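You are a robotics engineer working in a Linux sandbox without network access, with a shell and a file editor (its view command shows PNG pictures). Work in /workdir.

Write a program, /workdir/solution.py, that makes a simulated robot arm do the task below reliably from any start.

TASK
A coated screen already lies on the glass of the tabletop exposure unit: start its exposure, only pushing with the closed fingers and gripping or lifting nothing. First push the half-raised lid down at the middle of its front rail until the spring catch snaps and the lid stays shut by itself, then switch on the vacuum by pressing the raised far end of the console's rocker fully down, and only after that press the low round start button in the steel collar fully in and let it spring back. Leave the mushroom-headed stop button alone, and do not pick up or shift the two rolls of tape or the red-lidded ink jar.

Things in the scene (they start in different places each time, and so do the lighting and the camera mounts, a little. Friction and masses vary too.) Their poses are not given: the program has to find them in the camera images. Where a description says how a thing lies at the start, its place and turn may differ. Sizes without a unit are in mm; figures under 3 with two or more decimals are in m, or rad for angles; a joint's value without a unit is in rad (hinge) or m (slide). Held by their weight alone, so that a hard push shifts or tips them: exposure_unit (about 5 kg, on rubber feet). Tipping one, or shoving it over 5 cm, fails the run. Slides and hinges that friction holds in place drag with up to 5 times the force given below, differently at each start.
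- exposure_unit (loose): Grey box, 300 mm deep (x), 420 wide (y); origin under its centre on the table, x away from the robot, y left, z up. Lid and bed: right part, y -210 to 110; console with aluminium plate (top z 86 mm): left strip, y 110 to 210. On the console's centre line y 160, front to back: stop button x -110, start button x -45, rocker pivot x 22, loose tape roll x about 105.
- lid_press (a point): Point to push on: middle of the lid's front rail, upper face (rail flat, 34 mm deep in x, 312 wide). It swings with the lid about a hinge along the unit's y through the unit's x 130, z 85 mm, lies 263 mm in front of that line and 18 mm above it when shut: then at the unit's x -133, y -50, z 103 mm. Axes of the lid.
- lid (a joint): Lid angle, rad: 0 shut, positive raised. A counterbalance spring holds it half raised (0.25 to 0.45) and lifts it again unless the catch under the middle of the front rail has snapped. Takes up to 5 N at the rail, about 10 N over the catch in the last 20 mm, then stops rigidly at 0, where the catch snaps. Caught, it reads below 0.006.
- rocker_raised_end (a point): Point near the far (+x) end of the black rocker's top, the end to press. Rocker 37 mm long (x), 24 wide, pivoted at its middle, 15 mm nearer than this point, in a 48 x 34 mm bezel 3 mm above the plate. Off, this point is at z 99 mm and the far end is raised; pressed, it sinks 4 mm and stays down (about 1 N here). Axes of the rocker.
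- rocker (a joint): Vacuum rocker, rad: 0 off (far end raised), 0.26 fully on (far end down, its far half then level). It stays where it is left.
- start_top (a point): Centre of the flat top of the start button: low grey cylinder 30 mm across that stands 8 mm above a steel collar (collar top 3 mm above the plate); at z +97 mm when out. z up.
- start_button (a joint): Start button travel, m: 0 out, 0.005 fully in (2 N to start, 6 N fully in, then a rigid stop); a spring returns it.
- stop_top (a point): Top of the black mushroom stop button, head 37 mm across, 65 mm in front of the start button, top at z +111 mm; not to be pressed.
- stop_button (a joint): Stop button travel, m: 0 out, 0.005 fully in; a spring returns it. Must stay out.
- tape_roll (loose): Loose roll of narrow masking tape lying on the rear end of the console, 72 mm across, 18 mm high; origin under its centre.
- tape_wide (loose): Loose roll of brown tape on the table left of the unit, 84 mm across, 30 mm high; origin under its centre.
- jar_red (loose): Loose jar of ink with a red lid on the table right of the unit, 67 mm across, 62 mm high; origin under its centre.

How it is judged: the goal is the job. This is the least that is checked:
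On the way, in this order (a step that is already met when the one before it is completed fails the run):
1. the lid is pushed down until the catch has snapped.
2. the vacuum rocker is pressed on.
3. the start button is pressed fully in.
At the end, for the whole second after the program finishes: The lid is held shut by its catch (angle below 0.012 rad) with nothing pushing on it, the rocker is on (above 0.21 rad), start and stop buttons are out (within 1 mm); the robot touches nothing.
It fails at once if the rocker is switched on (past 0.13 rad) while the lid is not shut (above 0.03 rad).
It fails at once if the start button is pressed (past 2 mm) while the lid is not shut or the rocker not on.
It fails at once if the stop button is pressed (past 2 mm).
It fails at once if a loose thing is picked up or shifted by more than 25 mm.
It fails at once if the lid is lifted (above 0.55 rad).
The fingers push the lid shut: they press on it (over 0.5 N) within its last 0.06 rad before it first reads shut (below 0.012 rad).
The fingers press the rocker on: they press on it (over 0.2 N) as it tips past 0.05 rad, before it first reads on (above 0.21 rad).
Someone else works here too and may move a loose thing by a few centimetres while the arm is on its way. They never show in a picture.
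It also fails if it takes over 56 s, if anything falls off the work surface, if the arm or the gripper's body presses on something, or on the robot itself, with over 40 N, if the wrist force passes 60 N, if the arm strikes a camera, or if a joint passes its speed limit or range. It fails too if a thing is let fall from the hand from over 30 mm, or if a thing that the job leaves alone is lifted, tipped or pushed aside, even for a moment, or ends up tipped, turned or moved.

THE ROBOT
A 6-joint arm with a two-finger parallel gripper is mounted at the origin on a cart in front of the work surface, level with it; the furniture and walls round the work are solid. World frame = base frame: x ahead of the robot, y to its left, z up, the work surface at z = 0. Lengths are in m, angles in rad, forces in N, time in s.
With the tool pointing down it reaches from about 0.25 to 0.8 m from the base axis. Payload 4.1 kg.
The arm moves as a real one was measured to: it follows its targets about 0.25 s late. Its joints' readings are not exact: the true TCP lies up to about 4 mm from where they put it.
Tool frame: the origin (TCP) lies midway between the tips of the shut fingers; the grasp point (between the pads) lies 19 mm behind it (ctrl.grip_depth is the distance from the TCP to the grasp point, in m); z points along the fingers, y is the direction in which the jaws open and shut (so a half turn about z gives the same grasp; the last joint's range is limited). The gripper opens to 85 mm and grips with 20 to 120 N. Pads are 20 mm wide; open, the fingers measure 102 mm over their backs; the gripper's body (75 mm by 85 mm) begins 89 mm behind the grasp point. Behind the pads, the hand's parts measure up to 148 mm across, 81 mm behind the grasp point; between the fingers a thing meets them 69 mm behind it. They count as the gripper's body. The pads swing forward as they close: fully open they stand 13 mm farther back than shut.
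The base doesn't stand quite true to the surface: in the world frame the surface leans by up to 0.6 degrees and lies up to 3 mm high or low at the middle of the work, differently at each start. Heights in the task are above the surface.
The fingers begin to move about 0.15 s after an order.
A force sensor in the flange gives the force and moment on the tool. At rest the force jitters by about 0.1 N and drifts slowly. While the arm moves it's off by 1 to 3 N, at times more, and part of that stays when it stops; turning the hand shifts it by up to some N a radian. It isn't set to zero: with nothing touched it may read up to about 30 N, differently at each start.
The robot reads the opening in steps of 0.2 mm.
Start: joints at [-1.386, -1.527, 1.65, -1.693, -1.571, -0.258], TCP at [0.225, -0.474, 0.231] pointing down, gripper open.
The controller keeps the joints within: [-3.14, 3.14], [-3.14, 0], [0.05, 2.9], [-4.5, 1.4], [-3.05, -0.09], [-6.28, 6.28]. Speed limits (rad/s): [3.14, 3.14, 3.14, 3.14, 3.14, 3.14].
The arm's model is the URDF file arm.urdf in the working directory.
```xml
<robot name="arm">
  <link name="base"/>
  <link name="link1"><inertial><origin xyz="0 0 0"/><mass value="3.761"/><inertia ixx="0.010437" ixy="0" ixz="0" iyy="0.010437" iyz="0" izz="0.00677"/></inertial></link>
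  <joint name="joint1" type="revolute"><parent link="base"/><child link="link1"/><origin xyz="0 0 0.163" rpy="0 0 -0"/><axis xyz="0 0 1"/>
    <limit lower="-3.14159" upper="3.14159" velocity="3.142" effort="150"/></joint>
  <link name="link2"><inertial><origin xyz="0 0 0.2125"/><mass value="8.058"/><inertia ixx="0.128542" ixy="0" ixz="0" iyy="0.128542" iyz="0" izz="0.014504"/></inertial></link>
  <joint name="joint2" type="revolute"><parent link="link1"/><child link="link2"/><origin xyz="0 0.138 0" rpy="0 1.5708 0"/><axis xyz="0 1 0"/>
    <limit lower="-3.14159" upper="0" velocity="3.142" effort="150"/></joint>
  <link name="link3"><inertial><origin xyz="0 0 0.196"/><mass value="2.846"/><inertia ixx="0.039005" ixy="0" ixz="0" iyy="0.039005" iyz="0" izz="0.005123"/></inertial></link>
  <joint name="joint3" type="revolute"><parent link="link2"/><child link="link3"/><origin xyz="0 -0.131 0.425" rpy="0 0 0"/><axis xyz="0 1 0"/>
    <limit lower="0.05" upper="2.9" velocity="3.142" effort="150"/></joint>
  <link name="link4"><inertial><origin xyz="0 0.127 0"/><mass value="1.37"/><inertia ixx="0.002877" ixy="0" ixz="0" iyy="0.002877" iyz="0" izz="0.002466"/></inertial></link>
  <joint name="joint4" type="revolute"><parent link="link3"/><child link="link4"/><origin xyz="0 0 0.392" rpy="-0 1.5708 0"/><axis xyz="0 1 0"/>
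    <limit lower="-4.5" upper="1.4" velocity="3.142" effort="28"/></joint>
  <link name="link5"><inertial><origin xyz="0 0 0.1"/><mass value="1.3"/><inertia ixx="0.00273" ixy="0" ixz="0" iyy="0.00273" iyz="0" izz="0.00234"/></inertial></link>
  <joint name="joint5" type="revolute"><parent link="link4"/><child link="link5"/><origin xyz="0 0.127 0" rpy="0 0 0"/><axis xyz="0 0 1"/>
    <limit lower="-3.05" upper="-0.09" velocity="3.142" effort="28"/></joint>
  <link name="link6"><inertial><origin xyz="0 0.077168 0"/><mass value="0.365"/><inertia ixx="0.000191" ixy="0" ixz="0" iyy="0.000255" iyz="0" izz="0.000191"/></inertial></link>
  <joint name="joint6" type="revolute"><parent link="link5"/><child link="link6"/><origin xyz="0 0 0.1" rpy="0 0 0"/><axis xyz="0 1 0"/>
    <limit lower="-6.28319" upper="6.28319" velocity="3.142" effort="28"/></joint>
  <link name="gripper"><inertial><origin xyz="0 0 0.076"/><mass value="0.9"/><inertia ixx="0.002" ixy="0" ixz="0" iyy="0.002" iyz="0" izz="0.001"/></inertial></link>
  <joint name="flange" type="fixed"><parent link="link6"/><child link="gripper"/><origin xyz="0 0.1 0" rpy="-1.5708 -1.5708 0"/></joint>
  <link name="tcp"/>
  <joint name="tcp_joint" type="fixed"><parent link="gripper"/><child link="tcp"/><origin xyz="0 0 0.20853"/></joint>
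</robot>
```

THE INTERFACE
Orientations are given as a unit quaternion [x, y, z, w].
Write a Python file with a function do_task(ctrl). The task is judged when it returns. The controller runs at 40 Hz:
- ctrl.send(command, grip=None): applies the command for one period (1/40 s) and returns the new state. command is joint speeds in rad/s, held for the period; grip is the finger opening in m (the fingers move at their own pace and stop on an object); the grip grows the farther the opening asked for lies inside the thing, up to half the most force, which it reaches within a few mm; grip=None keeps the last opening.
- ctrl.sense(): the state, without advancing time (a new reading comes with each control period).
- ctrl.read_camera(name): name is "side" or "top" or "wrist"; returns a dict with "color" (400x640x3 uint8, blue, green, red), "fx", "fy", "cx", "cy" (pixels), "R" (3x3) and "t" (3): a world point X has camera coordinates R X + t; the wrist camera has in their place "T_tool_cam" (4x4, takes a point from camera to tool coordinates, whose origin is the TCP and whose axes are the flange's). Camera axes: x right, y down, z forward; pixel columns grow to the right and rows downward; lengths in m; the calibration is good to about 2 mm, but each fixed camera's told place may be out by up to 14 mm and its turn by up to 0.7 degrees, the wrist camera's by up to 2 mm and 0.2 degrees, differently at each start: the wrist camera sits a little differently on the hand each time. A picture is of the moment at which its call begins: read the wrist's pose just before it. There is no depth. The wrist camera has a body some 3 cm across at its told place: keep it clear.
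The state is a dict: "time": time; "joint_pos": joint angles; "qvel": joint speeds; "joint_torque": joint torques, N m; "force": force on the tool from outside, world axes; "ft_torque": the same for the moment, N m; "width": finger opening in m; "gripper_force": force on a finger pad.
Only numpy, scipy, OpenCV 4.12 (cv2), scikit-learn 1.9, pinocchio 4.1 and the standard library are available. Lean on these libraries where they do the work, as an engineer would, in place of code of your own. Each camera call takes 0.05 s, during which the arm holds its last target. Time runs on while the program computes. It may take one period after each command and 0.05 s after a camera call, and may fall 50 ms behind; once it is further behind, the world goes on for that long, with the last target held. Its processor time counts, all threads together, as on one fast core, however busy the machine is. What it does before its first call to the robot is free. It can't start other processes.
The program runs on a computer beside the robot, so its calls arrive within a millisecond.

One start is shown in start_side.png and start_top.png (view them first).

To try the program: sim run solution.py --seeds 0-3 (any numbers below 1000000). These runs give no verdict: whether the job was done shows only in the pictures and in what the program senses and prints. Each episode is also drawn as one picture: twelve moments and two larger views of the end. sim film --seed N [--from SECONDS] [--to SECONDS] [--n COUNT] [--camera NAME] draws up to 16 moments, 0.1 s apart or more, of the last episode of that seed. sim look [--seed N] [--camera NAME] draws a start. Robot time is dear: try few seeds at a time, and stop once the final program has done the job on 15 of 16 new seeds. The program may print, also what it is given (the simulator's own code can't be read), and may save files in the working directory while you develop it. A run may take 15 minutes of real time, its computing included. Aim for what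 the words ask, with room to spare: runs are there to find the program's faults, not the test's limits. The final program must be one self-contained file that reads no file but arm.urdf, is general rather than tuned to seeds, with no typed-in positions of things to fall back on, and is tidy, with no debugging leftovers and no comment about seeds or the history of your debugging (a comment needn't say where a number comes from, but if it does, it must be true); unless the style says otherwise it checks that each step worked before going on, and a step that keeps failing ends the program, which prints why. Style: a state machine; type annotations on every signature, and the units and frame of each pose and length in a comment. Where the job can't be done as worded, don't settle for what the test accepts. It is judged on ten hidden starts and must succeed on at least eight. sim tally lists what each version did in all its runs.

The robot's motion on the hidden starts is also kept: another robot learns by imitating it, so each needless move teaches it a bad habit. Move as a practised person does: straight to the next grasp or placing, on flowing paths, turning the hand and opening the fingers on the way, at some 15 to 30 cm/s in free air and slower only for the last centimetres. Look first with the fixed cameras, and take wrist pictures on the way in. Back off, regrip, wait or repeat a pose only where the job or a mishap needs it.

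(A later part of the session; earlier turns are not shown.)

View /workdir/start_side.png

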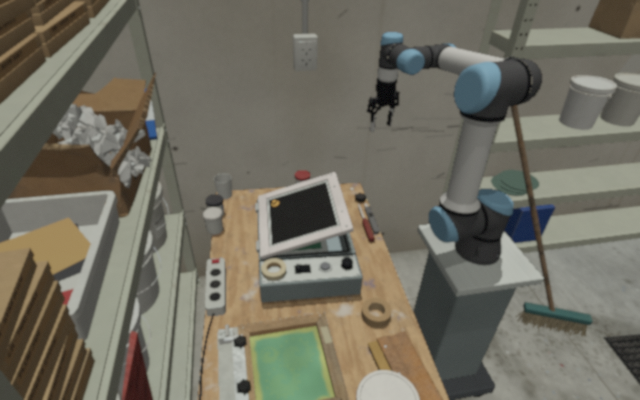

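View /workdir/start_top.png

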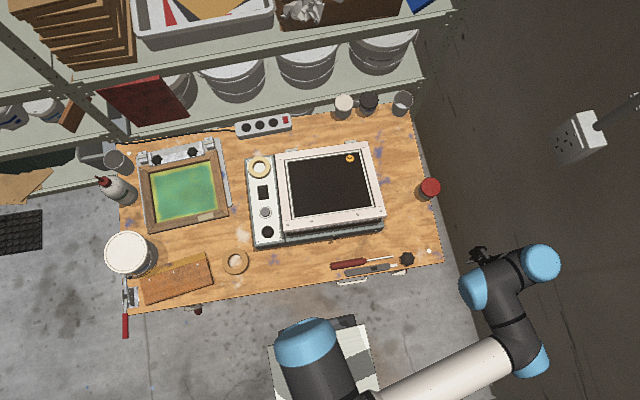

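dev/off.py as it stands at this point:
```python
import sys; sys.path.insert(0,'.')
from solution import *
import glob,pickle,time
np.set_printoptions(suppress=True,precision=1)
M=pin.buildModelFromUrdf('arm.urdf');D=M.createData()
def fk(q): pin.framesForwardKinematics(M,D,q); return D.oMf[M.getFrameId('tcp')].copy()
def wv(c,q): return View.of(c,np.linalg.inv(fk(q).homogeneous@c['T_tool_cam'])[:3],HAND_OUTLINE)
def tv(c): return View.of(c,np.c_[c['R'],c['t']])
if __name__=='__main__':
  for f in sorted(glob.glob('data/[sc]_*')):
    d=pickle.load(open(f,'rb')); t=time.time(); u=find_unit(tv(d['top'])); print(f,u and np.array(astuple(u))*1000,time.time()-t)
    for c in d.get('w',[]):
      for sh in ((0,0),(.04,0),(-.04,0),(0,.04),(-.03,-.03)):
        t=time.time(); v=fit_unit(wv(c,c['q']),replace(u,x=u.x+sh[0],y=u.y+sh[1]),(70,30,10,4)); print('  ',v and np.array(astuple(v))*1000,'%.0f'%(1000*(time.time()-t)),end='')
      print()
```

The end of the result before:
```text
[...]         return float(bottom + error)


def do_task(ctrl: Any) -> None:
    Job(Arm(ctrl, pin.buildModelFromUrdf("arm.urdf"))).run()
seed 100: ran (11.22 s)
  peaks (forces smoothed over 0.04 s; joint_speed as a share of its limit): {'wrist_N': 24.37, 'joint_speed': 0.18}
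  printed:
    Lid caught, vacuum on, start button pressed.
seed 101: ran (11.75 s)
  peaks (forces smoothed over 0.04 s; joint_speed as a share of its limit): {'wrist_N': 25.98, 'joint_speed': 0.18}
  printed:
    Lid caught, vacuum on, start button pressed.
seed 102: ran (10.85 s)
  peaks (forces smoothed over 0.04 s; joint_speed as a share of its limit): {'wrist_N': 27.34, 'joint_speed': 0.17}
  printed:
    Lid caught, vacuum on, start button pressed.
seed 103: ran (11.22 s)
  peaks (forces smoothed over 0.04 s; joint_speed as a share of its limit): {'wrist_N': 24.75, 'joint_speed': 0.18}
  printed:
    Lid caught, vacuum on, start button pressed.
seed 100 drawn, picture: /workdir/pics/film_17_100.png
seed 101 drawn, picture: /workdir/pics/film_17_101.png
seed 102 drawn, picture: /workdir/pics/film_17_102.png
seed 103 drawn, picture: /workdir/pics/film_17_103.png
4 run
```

```bash
cd /workdir; for s in $(seq 300 359); do sim look --seed $s --camera top; done | sed 's/picture: //' > dev/looks.txt; cat > dev/lk.py <<'E'
from off import *
c=pickle.load(open(sorted(glob.glob('data/s_*'))[1],'rb'))['top']; R=[];T=[]
for f in open('dev/looks.txt').read().split():
    c['color']=cv2.imread(f); t=time.time(); u=find_unit(tv(c)); T.append(time.time()-t)
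    if u is None: print('none',f)
    else: R.append(astuple(u))
R=np.array(R)*1000; print(len(R),R.min(0),R.max(0),max(T))
E
python dev/lk.py
```

```text
60 [ 536.6 -184.4    0.  -447.1  252.     2.3   -3.7] [654.3 -33.9   0.  348.1 453.7  23.4   2.6] 0.03590559959411621
```

```bash
cd /workdir; sim run solution.py --seeds 104-109 | grep -v drawn; sim run solution.py --seeds 110-115 | grep -v drawn; sim tally; ls pics | grep film_
```

```text
seed 104: ran (11.12 s)
  peaks (forces smoothed over 0.04 s; joint_speed as a share of its limit): {'wrist_N': 27.19, 'joint_speed': 0.19}
  printed:
    Lid caught, vacuum on, start button pressed.
seed 105: ran (11.0 s)
  peaks (forces smoothed over 0.04 s; joint_speed as a share of its limit): {'wrist_N': 26.23, 'joint_speed': 0.18}
  printed:
    Lid caught, vacuum on, start button pressed.
seed 106: ran (11.92 s)
  peaks (forces smoothed over 0.04 s; joint_speed as a share of its limit): {'wrist_N': 25.63, 'joint_speed': 0.19}
  printed:
    Lid caught, vacuum on, start button pressed.
seed 107: ran (10.87 s)
  peaks (forces smoothed over 0.04 s; joint_speed as a share of its limit): {'wrist_N': 26.41, 'joint_speed': 0.19}
  printed:
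    Lid caught, vacuum on, start button pressed.
seed 108: ran (11.15 s)
  peaks (forces smoothed over 0.04 s; joint_speed as a share of its limit): {'wrist_N': 24.47, 'joint_speed': 0.17}
  printed:
    Lid caught, vacuum on, start button pressed.
seed 109: ran (11.65 s)
  peaks (forces smoothed over 0.04 s; joint_speed as a share of its limit): {'wrist_N': 25.66, 'joint_speed': 0.2}
  printed:
    Lid caught, vacuum on, start button pressed.
6 run
seed 110: ran (11.8 s)
  peaks (forces smoothed over 0.04 s; joint_speed as a share of its limit): {'wrist_N': 26.09, 'joint_speed': 0.2}
  printed:
    Lid caught, vacuum on, start button pressed.
seed 111: ran (10.72 s)
  peaks (forces smoothed over 0.04 s; joint_speed as a share of its limit): {'wrist_N': 24.3, 'joint_speed': 0.18}
  printed:
    Lid caught, vacuum on, start button pressed.
seed 112: ran (11.22 s)
  peaks (forces smoothed over 0.04 s; joint_speed as a share of its limit): {'wrist_N': 26.43, 'joint_speed': 0.19}
  printed:
    Lid caught, vacuum on, start button pressed.
seed 113: ran (11.35 s)
  peaks (forces smoothed over 0.04 s; joint_speed as a share of its limit): {'wrist_N': 24.8, 'joint_speed': 0.18}
  printed:
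    Lid caught, vacuum on, start button pressed.
seed 114: ran (11.15 s)
  peaks (forces smoothed over 0.04 s; joint_speed as a share of its limit): {'wrist_N': 24.86, 'joint_speed': 0.17}
  printed:
    Lid caught, vacuum on, start button pressed.
seed 115: ran (10.7 s)
  peaks (forces smoothed over 0.04 s; joint_speed as a share of its limit): {'wrist_N': 24.7, 'joint_speed': 0.18}
  printed:
    Lid caught, vacuum on, start button pressed.
6 run
version 1, dev/cap0.py: 4 runs, on seeds 0-3; peak wrist force 0 N, highest fall 0 mm, largest shift of a thing to be left alone 0 mm
version 2, dev/cap1.py: 2 runs, on seeds 0-1; peak wrist force 1 N, highest fall 0 mm, largest shift of a thing to be left alone 0 mm
version 3, dev/logged.py: 1 runs, on seeds 0; peak wrist force 25 N, highest fall 0 mm, largest shift of a thing to be left alone 0 mm
version 4, dev/logged.py: 4 runs, on seeds 1-4; peak wrist force 28 N, highest fall 0 mm, largest shift of a thing to be left alone 0 mm
version 5, dev/logged.py: 1 runs, on seeds 5; peak wrist force 26 N, highest fall 0 mm, largest shift of a thing to be left alone 0 mm
version 6, dev/logged.py: 1 runs, on seeds 6; peak wrist force 26 N, highest fall 0 mm, largest shift of a thing to be left alone 0 mm
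version 7, solution.py as it stands: 16 runs, on seeds 100-115; peak wrist force 27 N, highest fall 0 mm, largest shift of a thing to be left alone 0 mm
film_11_1.png
film_11_2.png
film_11_3.png
film_11_4.png
film_12_5.png
film_13_6.png
film_17_100.png
film_17_101.png
film_17_102.png
film_17_103.png
film_23_104.png
film_23_105.png
film_23_106.png
film_23_107.png
film_23_108.png
film_23_109.png
film_29_110.png
film_29_111.png
film_29_112.png
film_29_113.png
film_29_114.png
film_29_115.png
film_6_0.png
film_6_1.png
film_7_0.png
```

```bash
cd /workdir; for s in $(seq 100 115); do sim look --seed $s --camera top; done | sed 's/picture: //' > dev/looks.txt; python - <<'E'
import cv2,glob,numpy as np
F=[cv2.imread(glob.glob(f'pics/film_*_{s}.png')[0]) for s in range(100,116)]
w=[f[675:1030,190:460] for f in F]
cv2.imwrite('dev/a.png',np.vstack([np.hstack(w[:8]),np.hstack(w[8:])]))
L=[cv2.imread(f) for f in open('dev/looks.txt').read().split()]
p=[]
for f,l in zip(F,L):
    e=f[675:,600:]; l=cv2.resize(l,(720,450),interpolation=cv2.INTER_CUBIC)[:,60:660]
    p.append(np.hstack([l[110:340,170:460],e[110:340,170:460]]))
p+=[p[0]*0]*2
cv2.imwrite('dev/b.png',np.vstack([np.hstack(p[i:i+3]) for i in range(0,18,3)]))
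E
```

View /workdir/dev/a.png

View /workdir/dev/b.png

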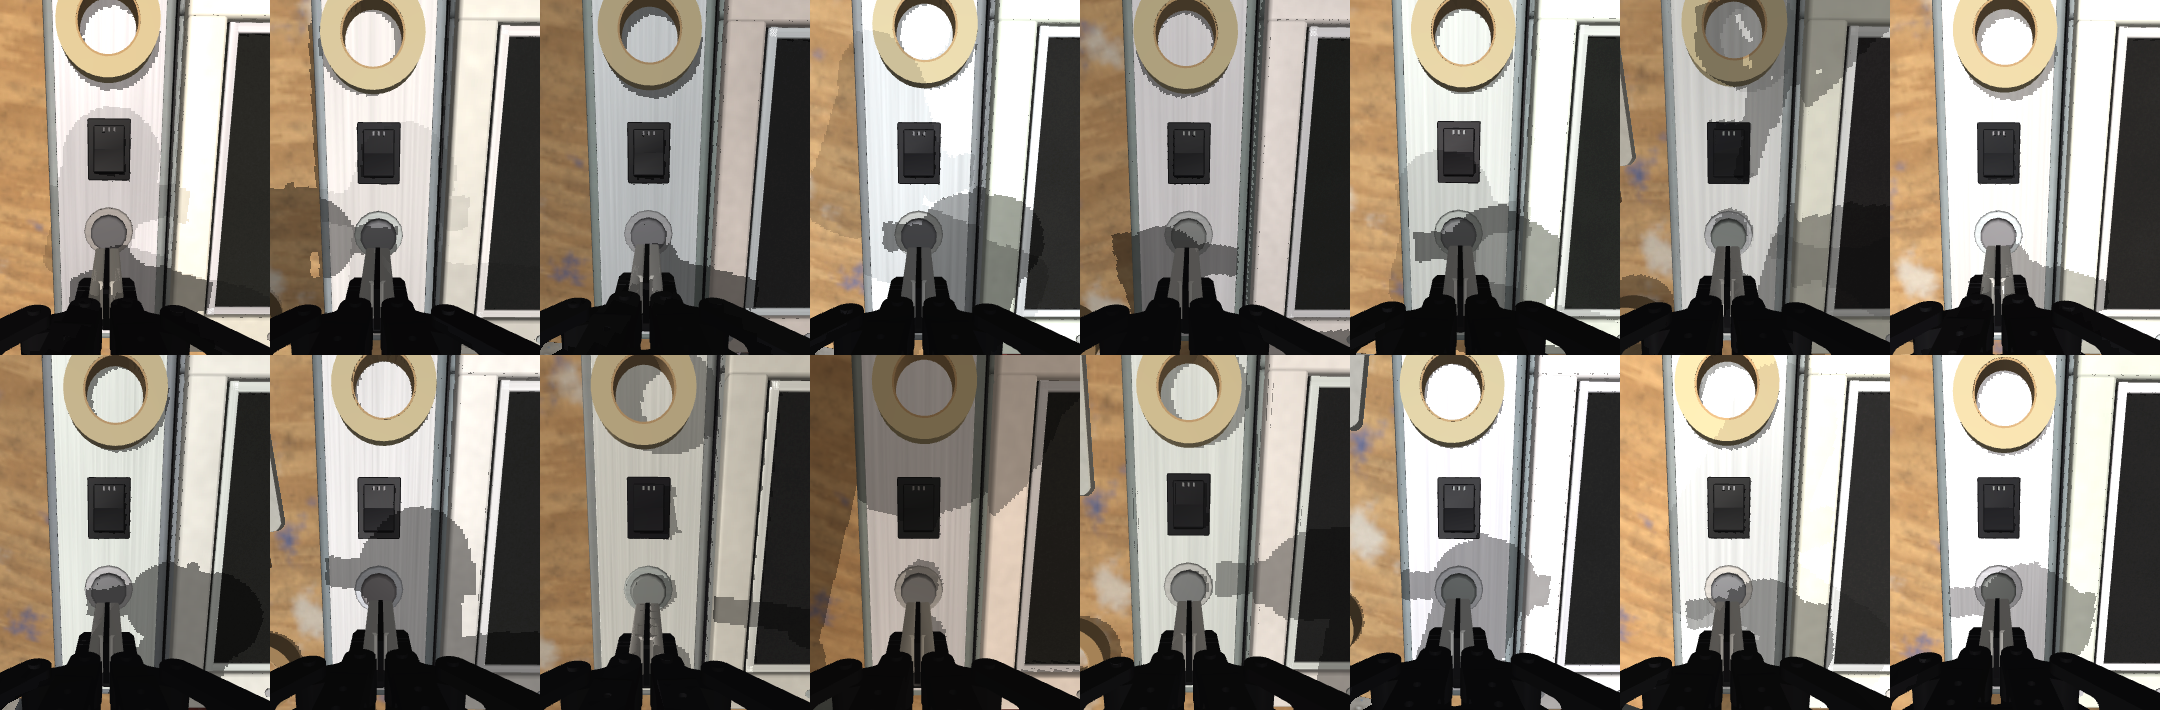

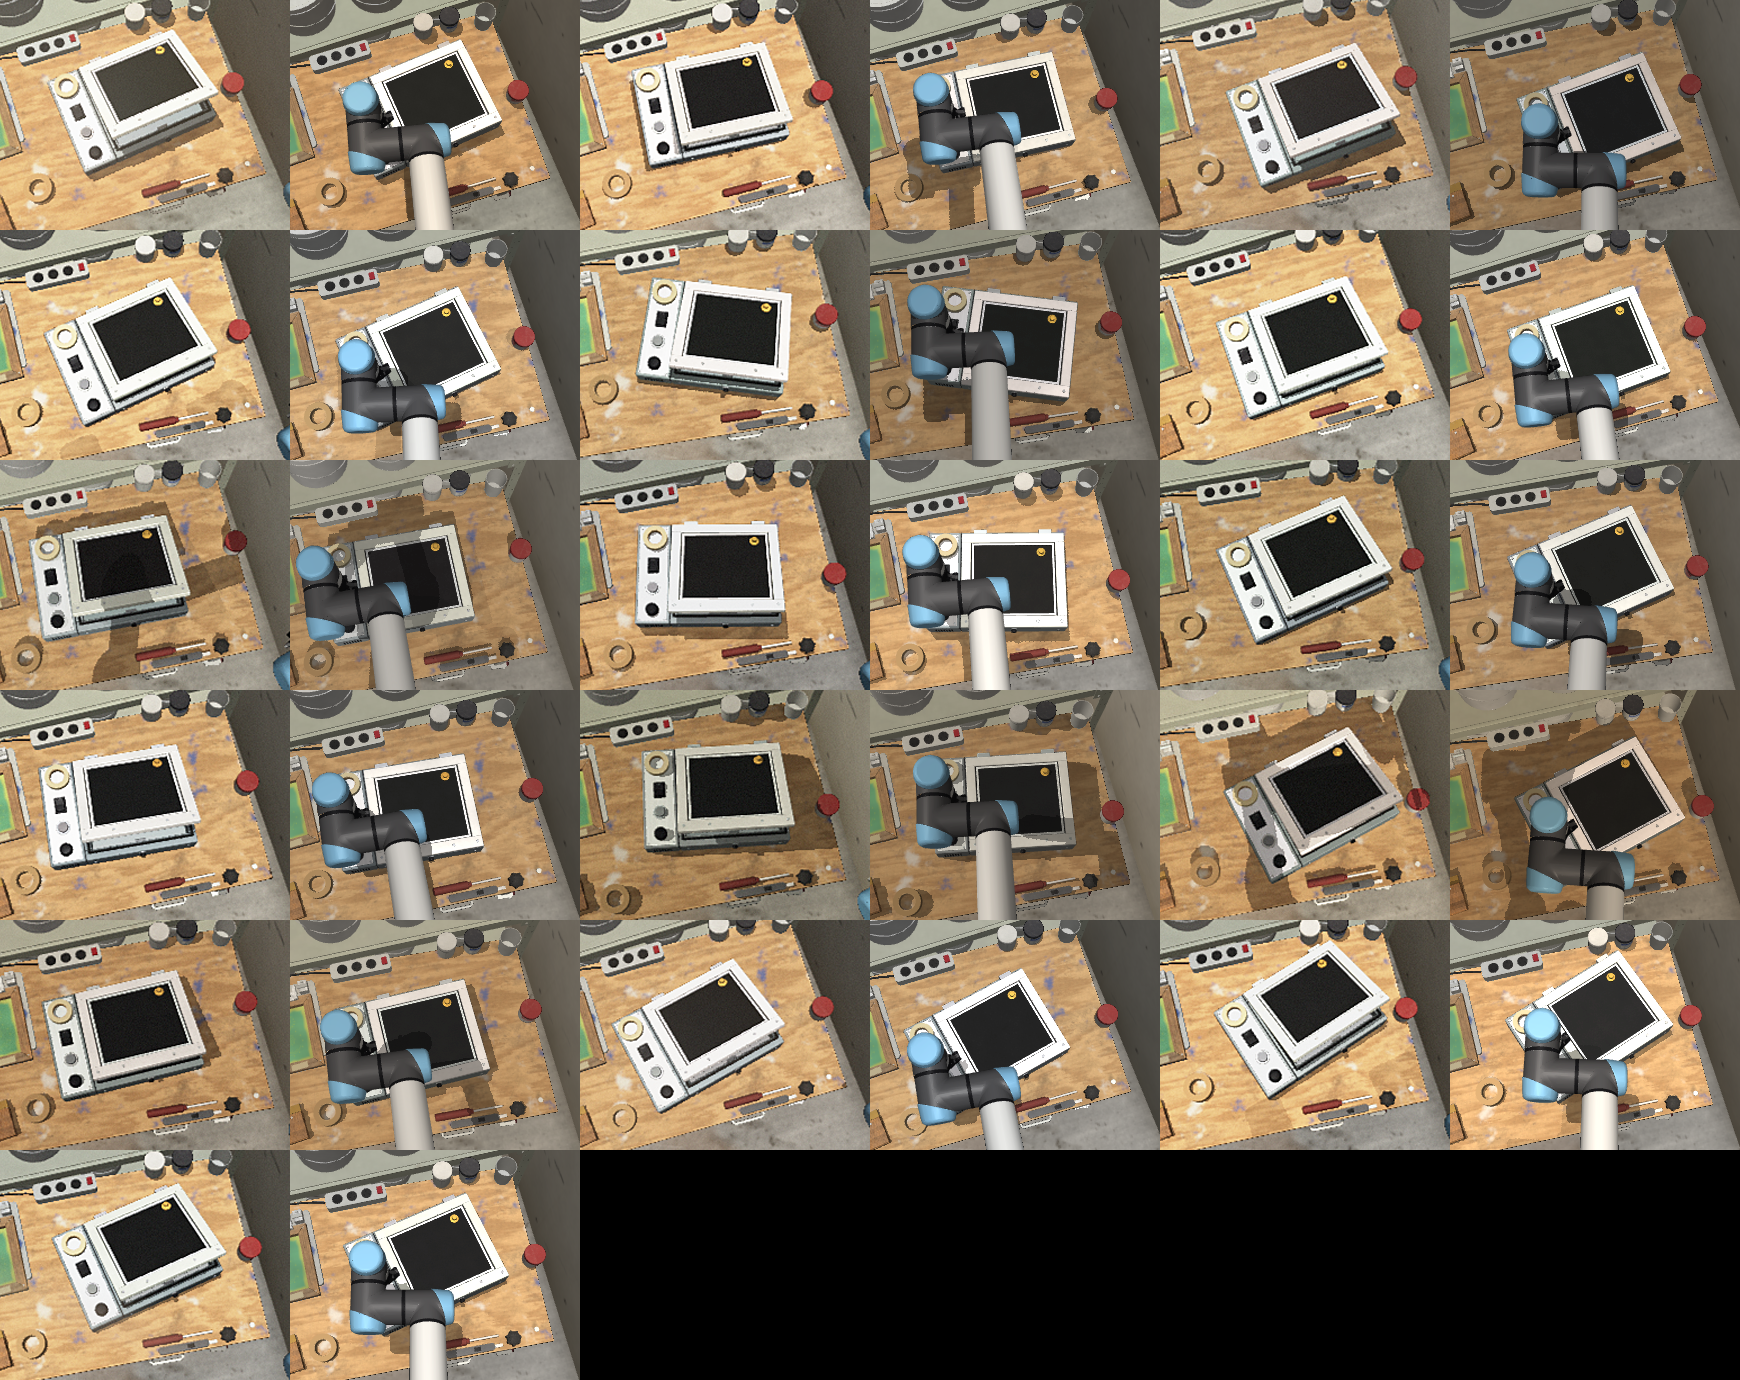

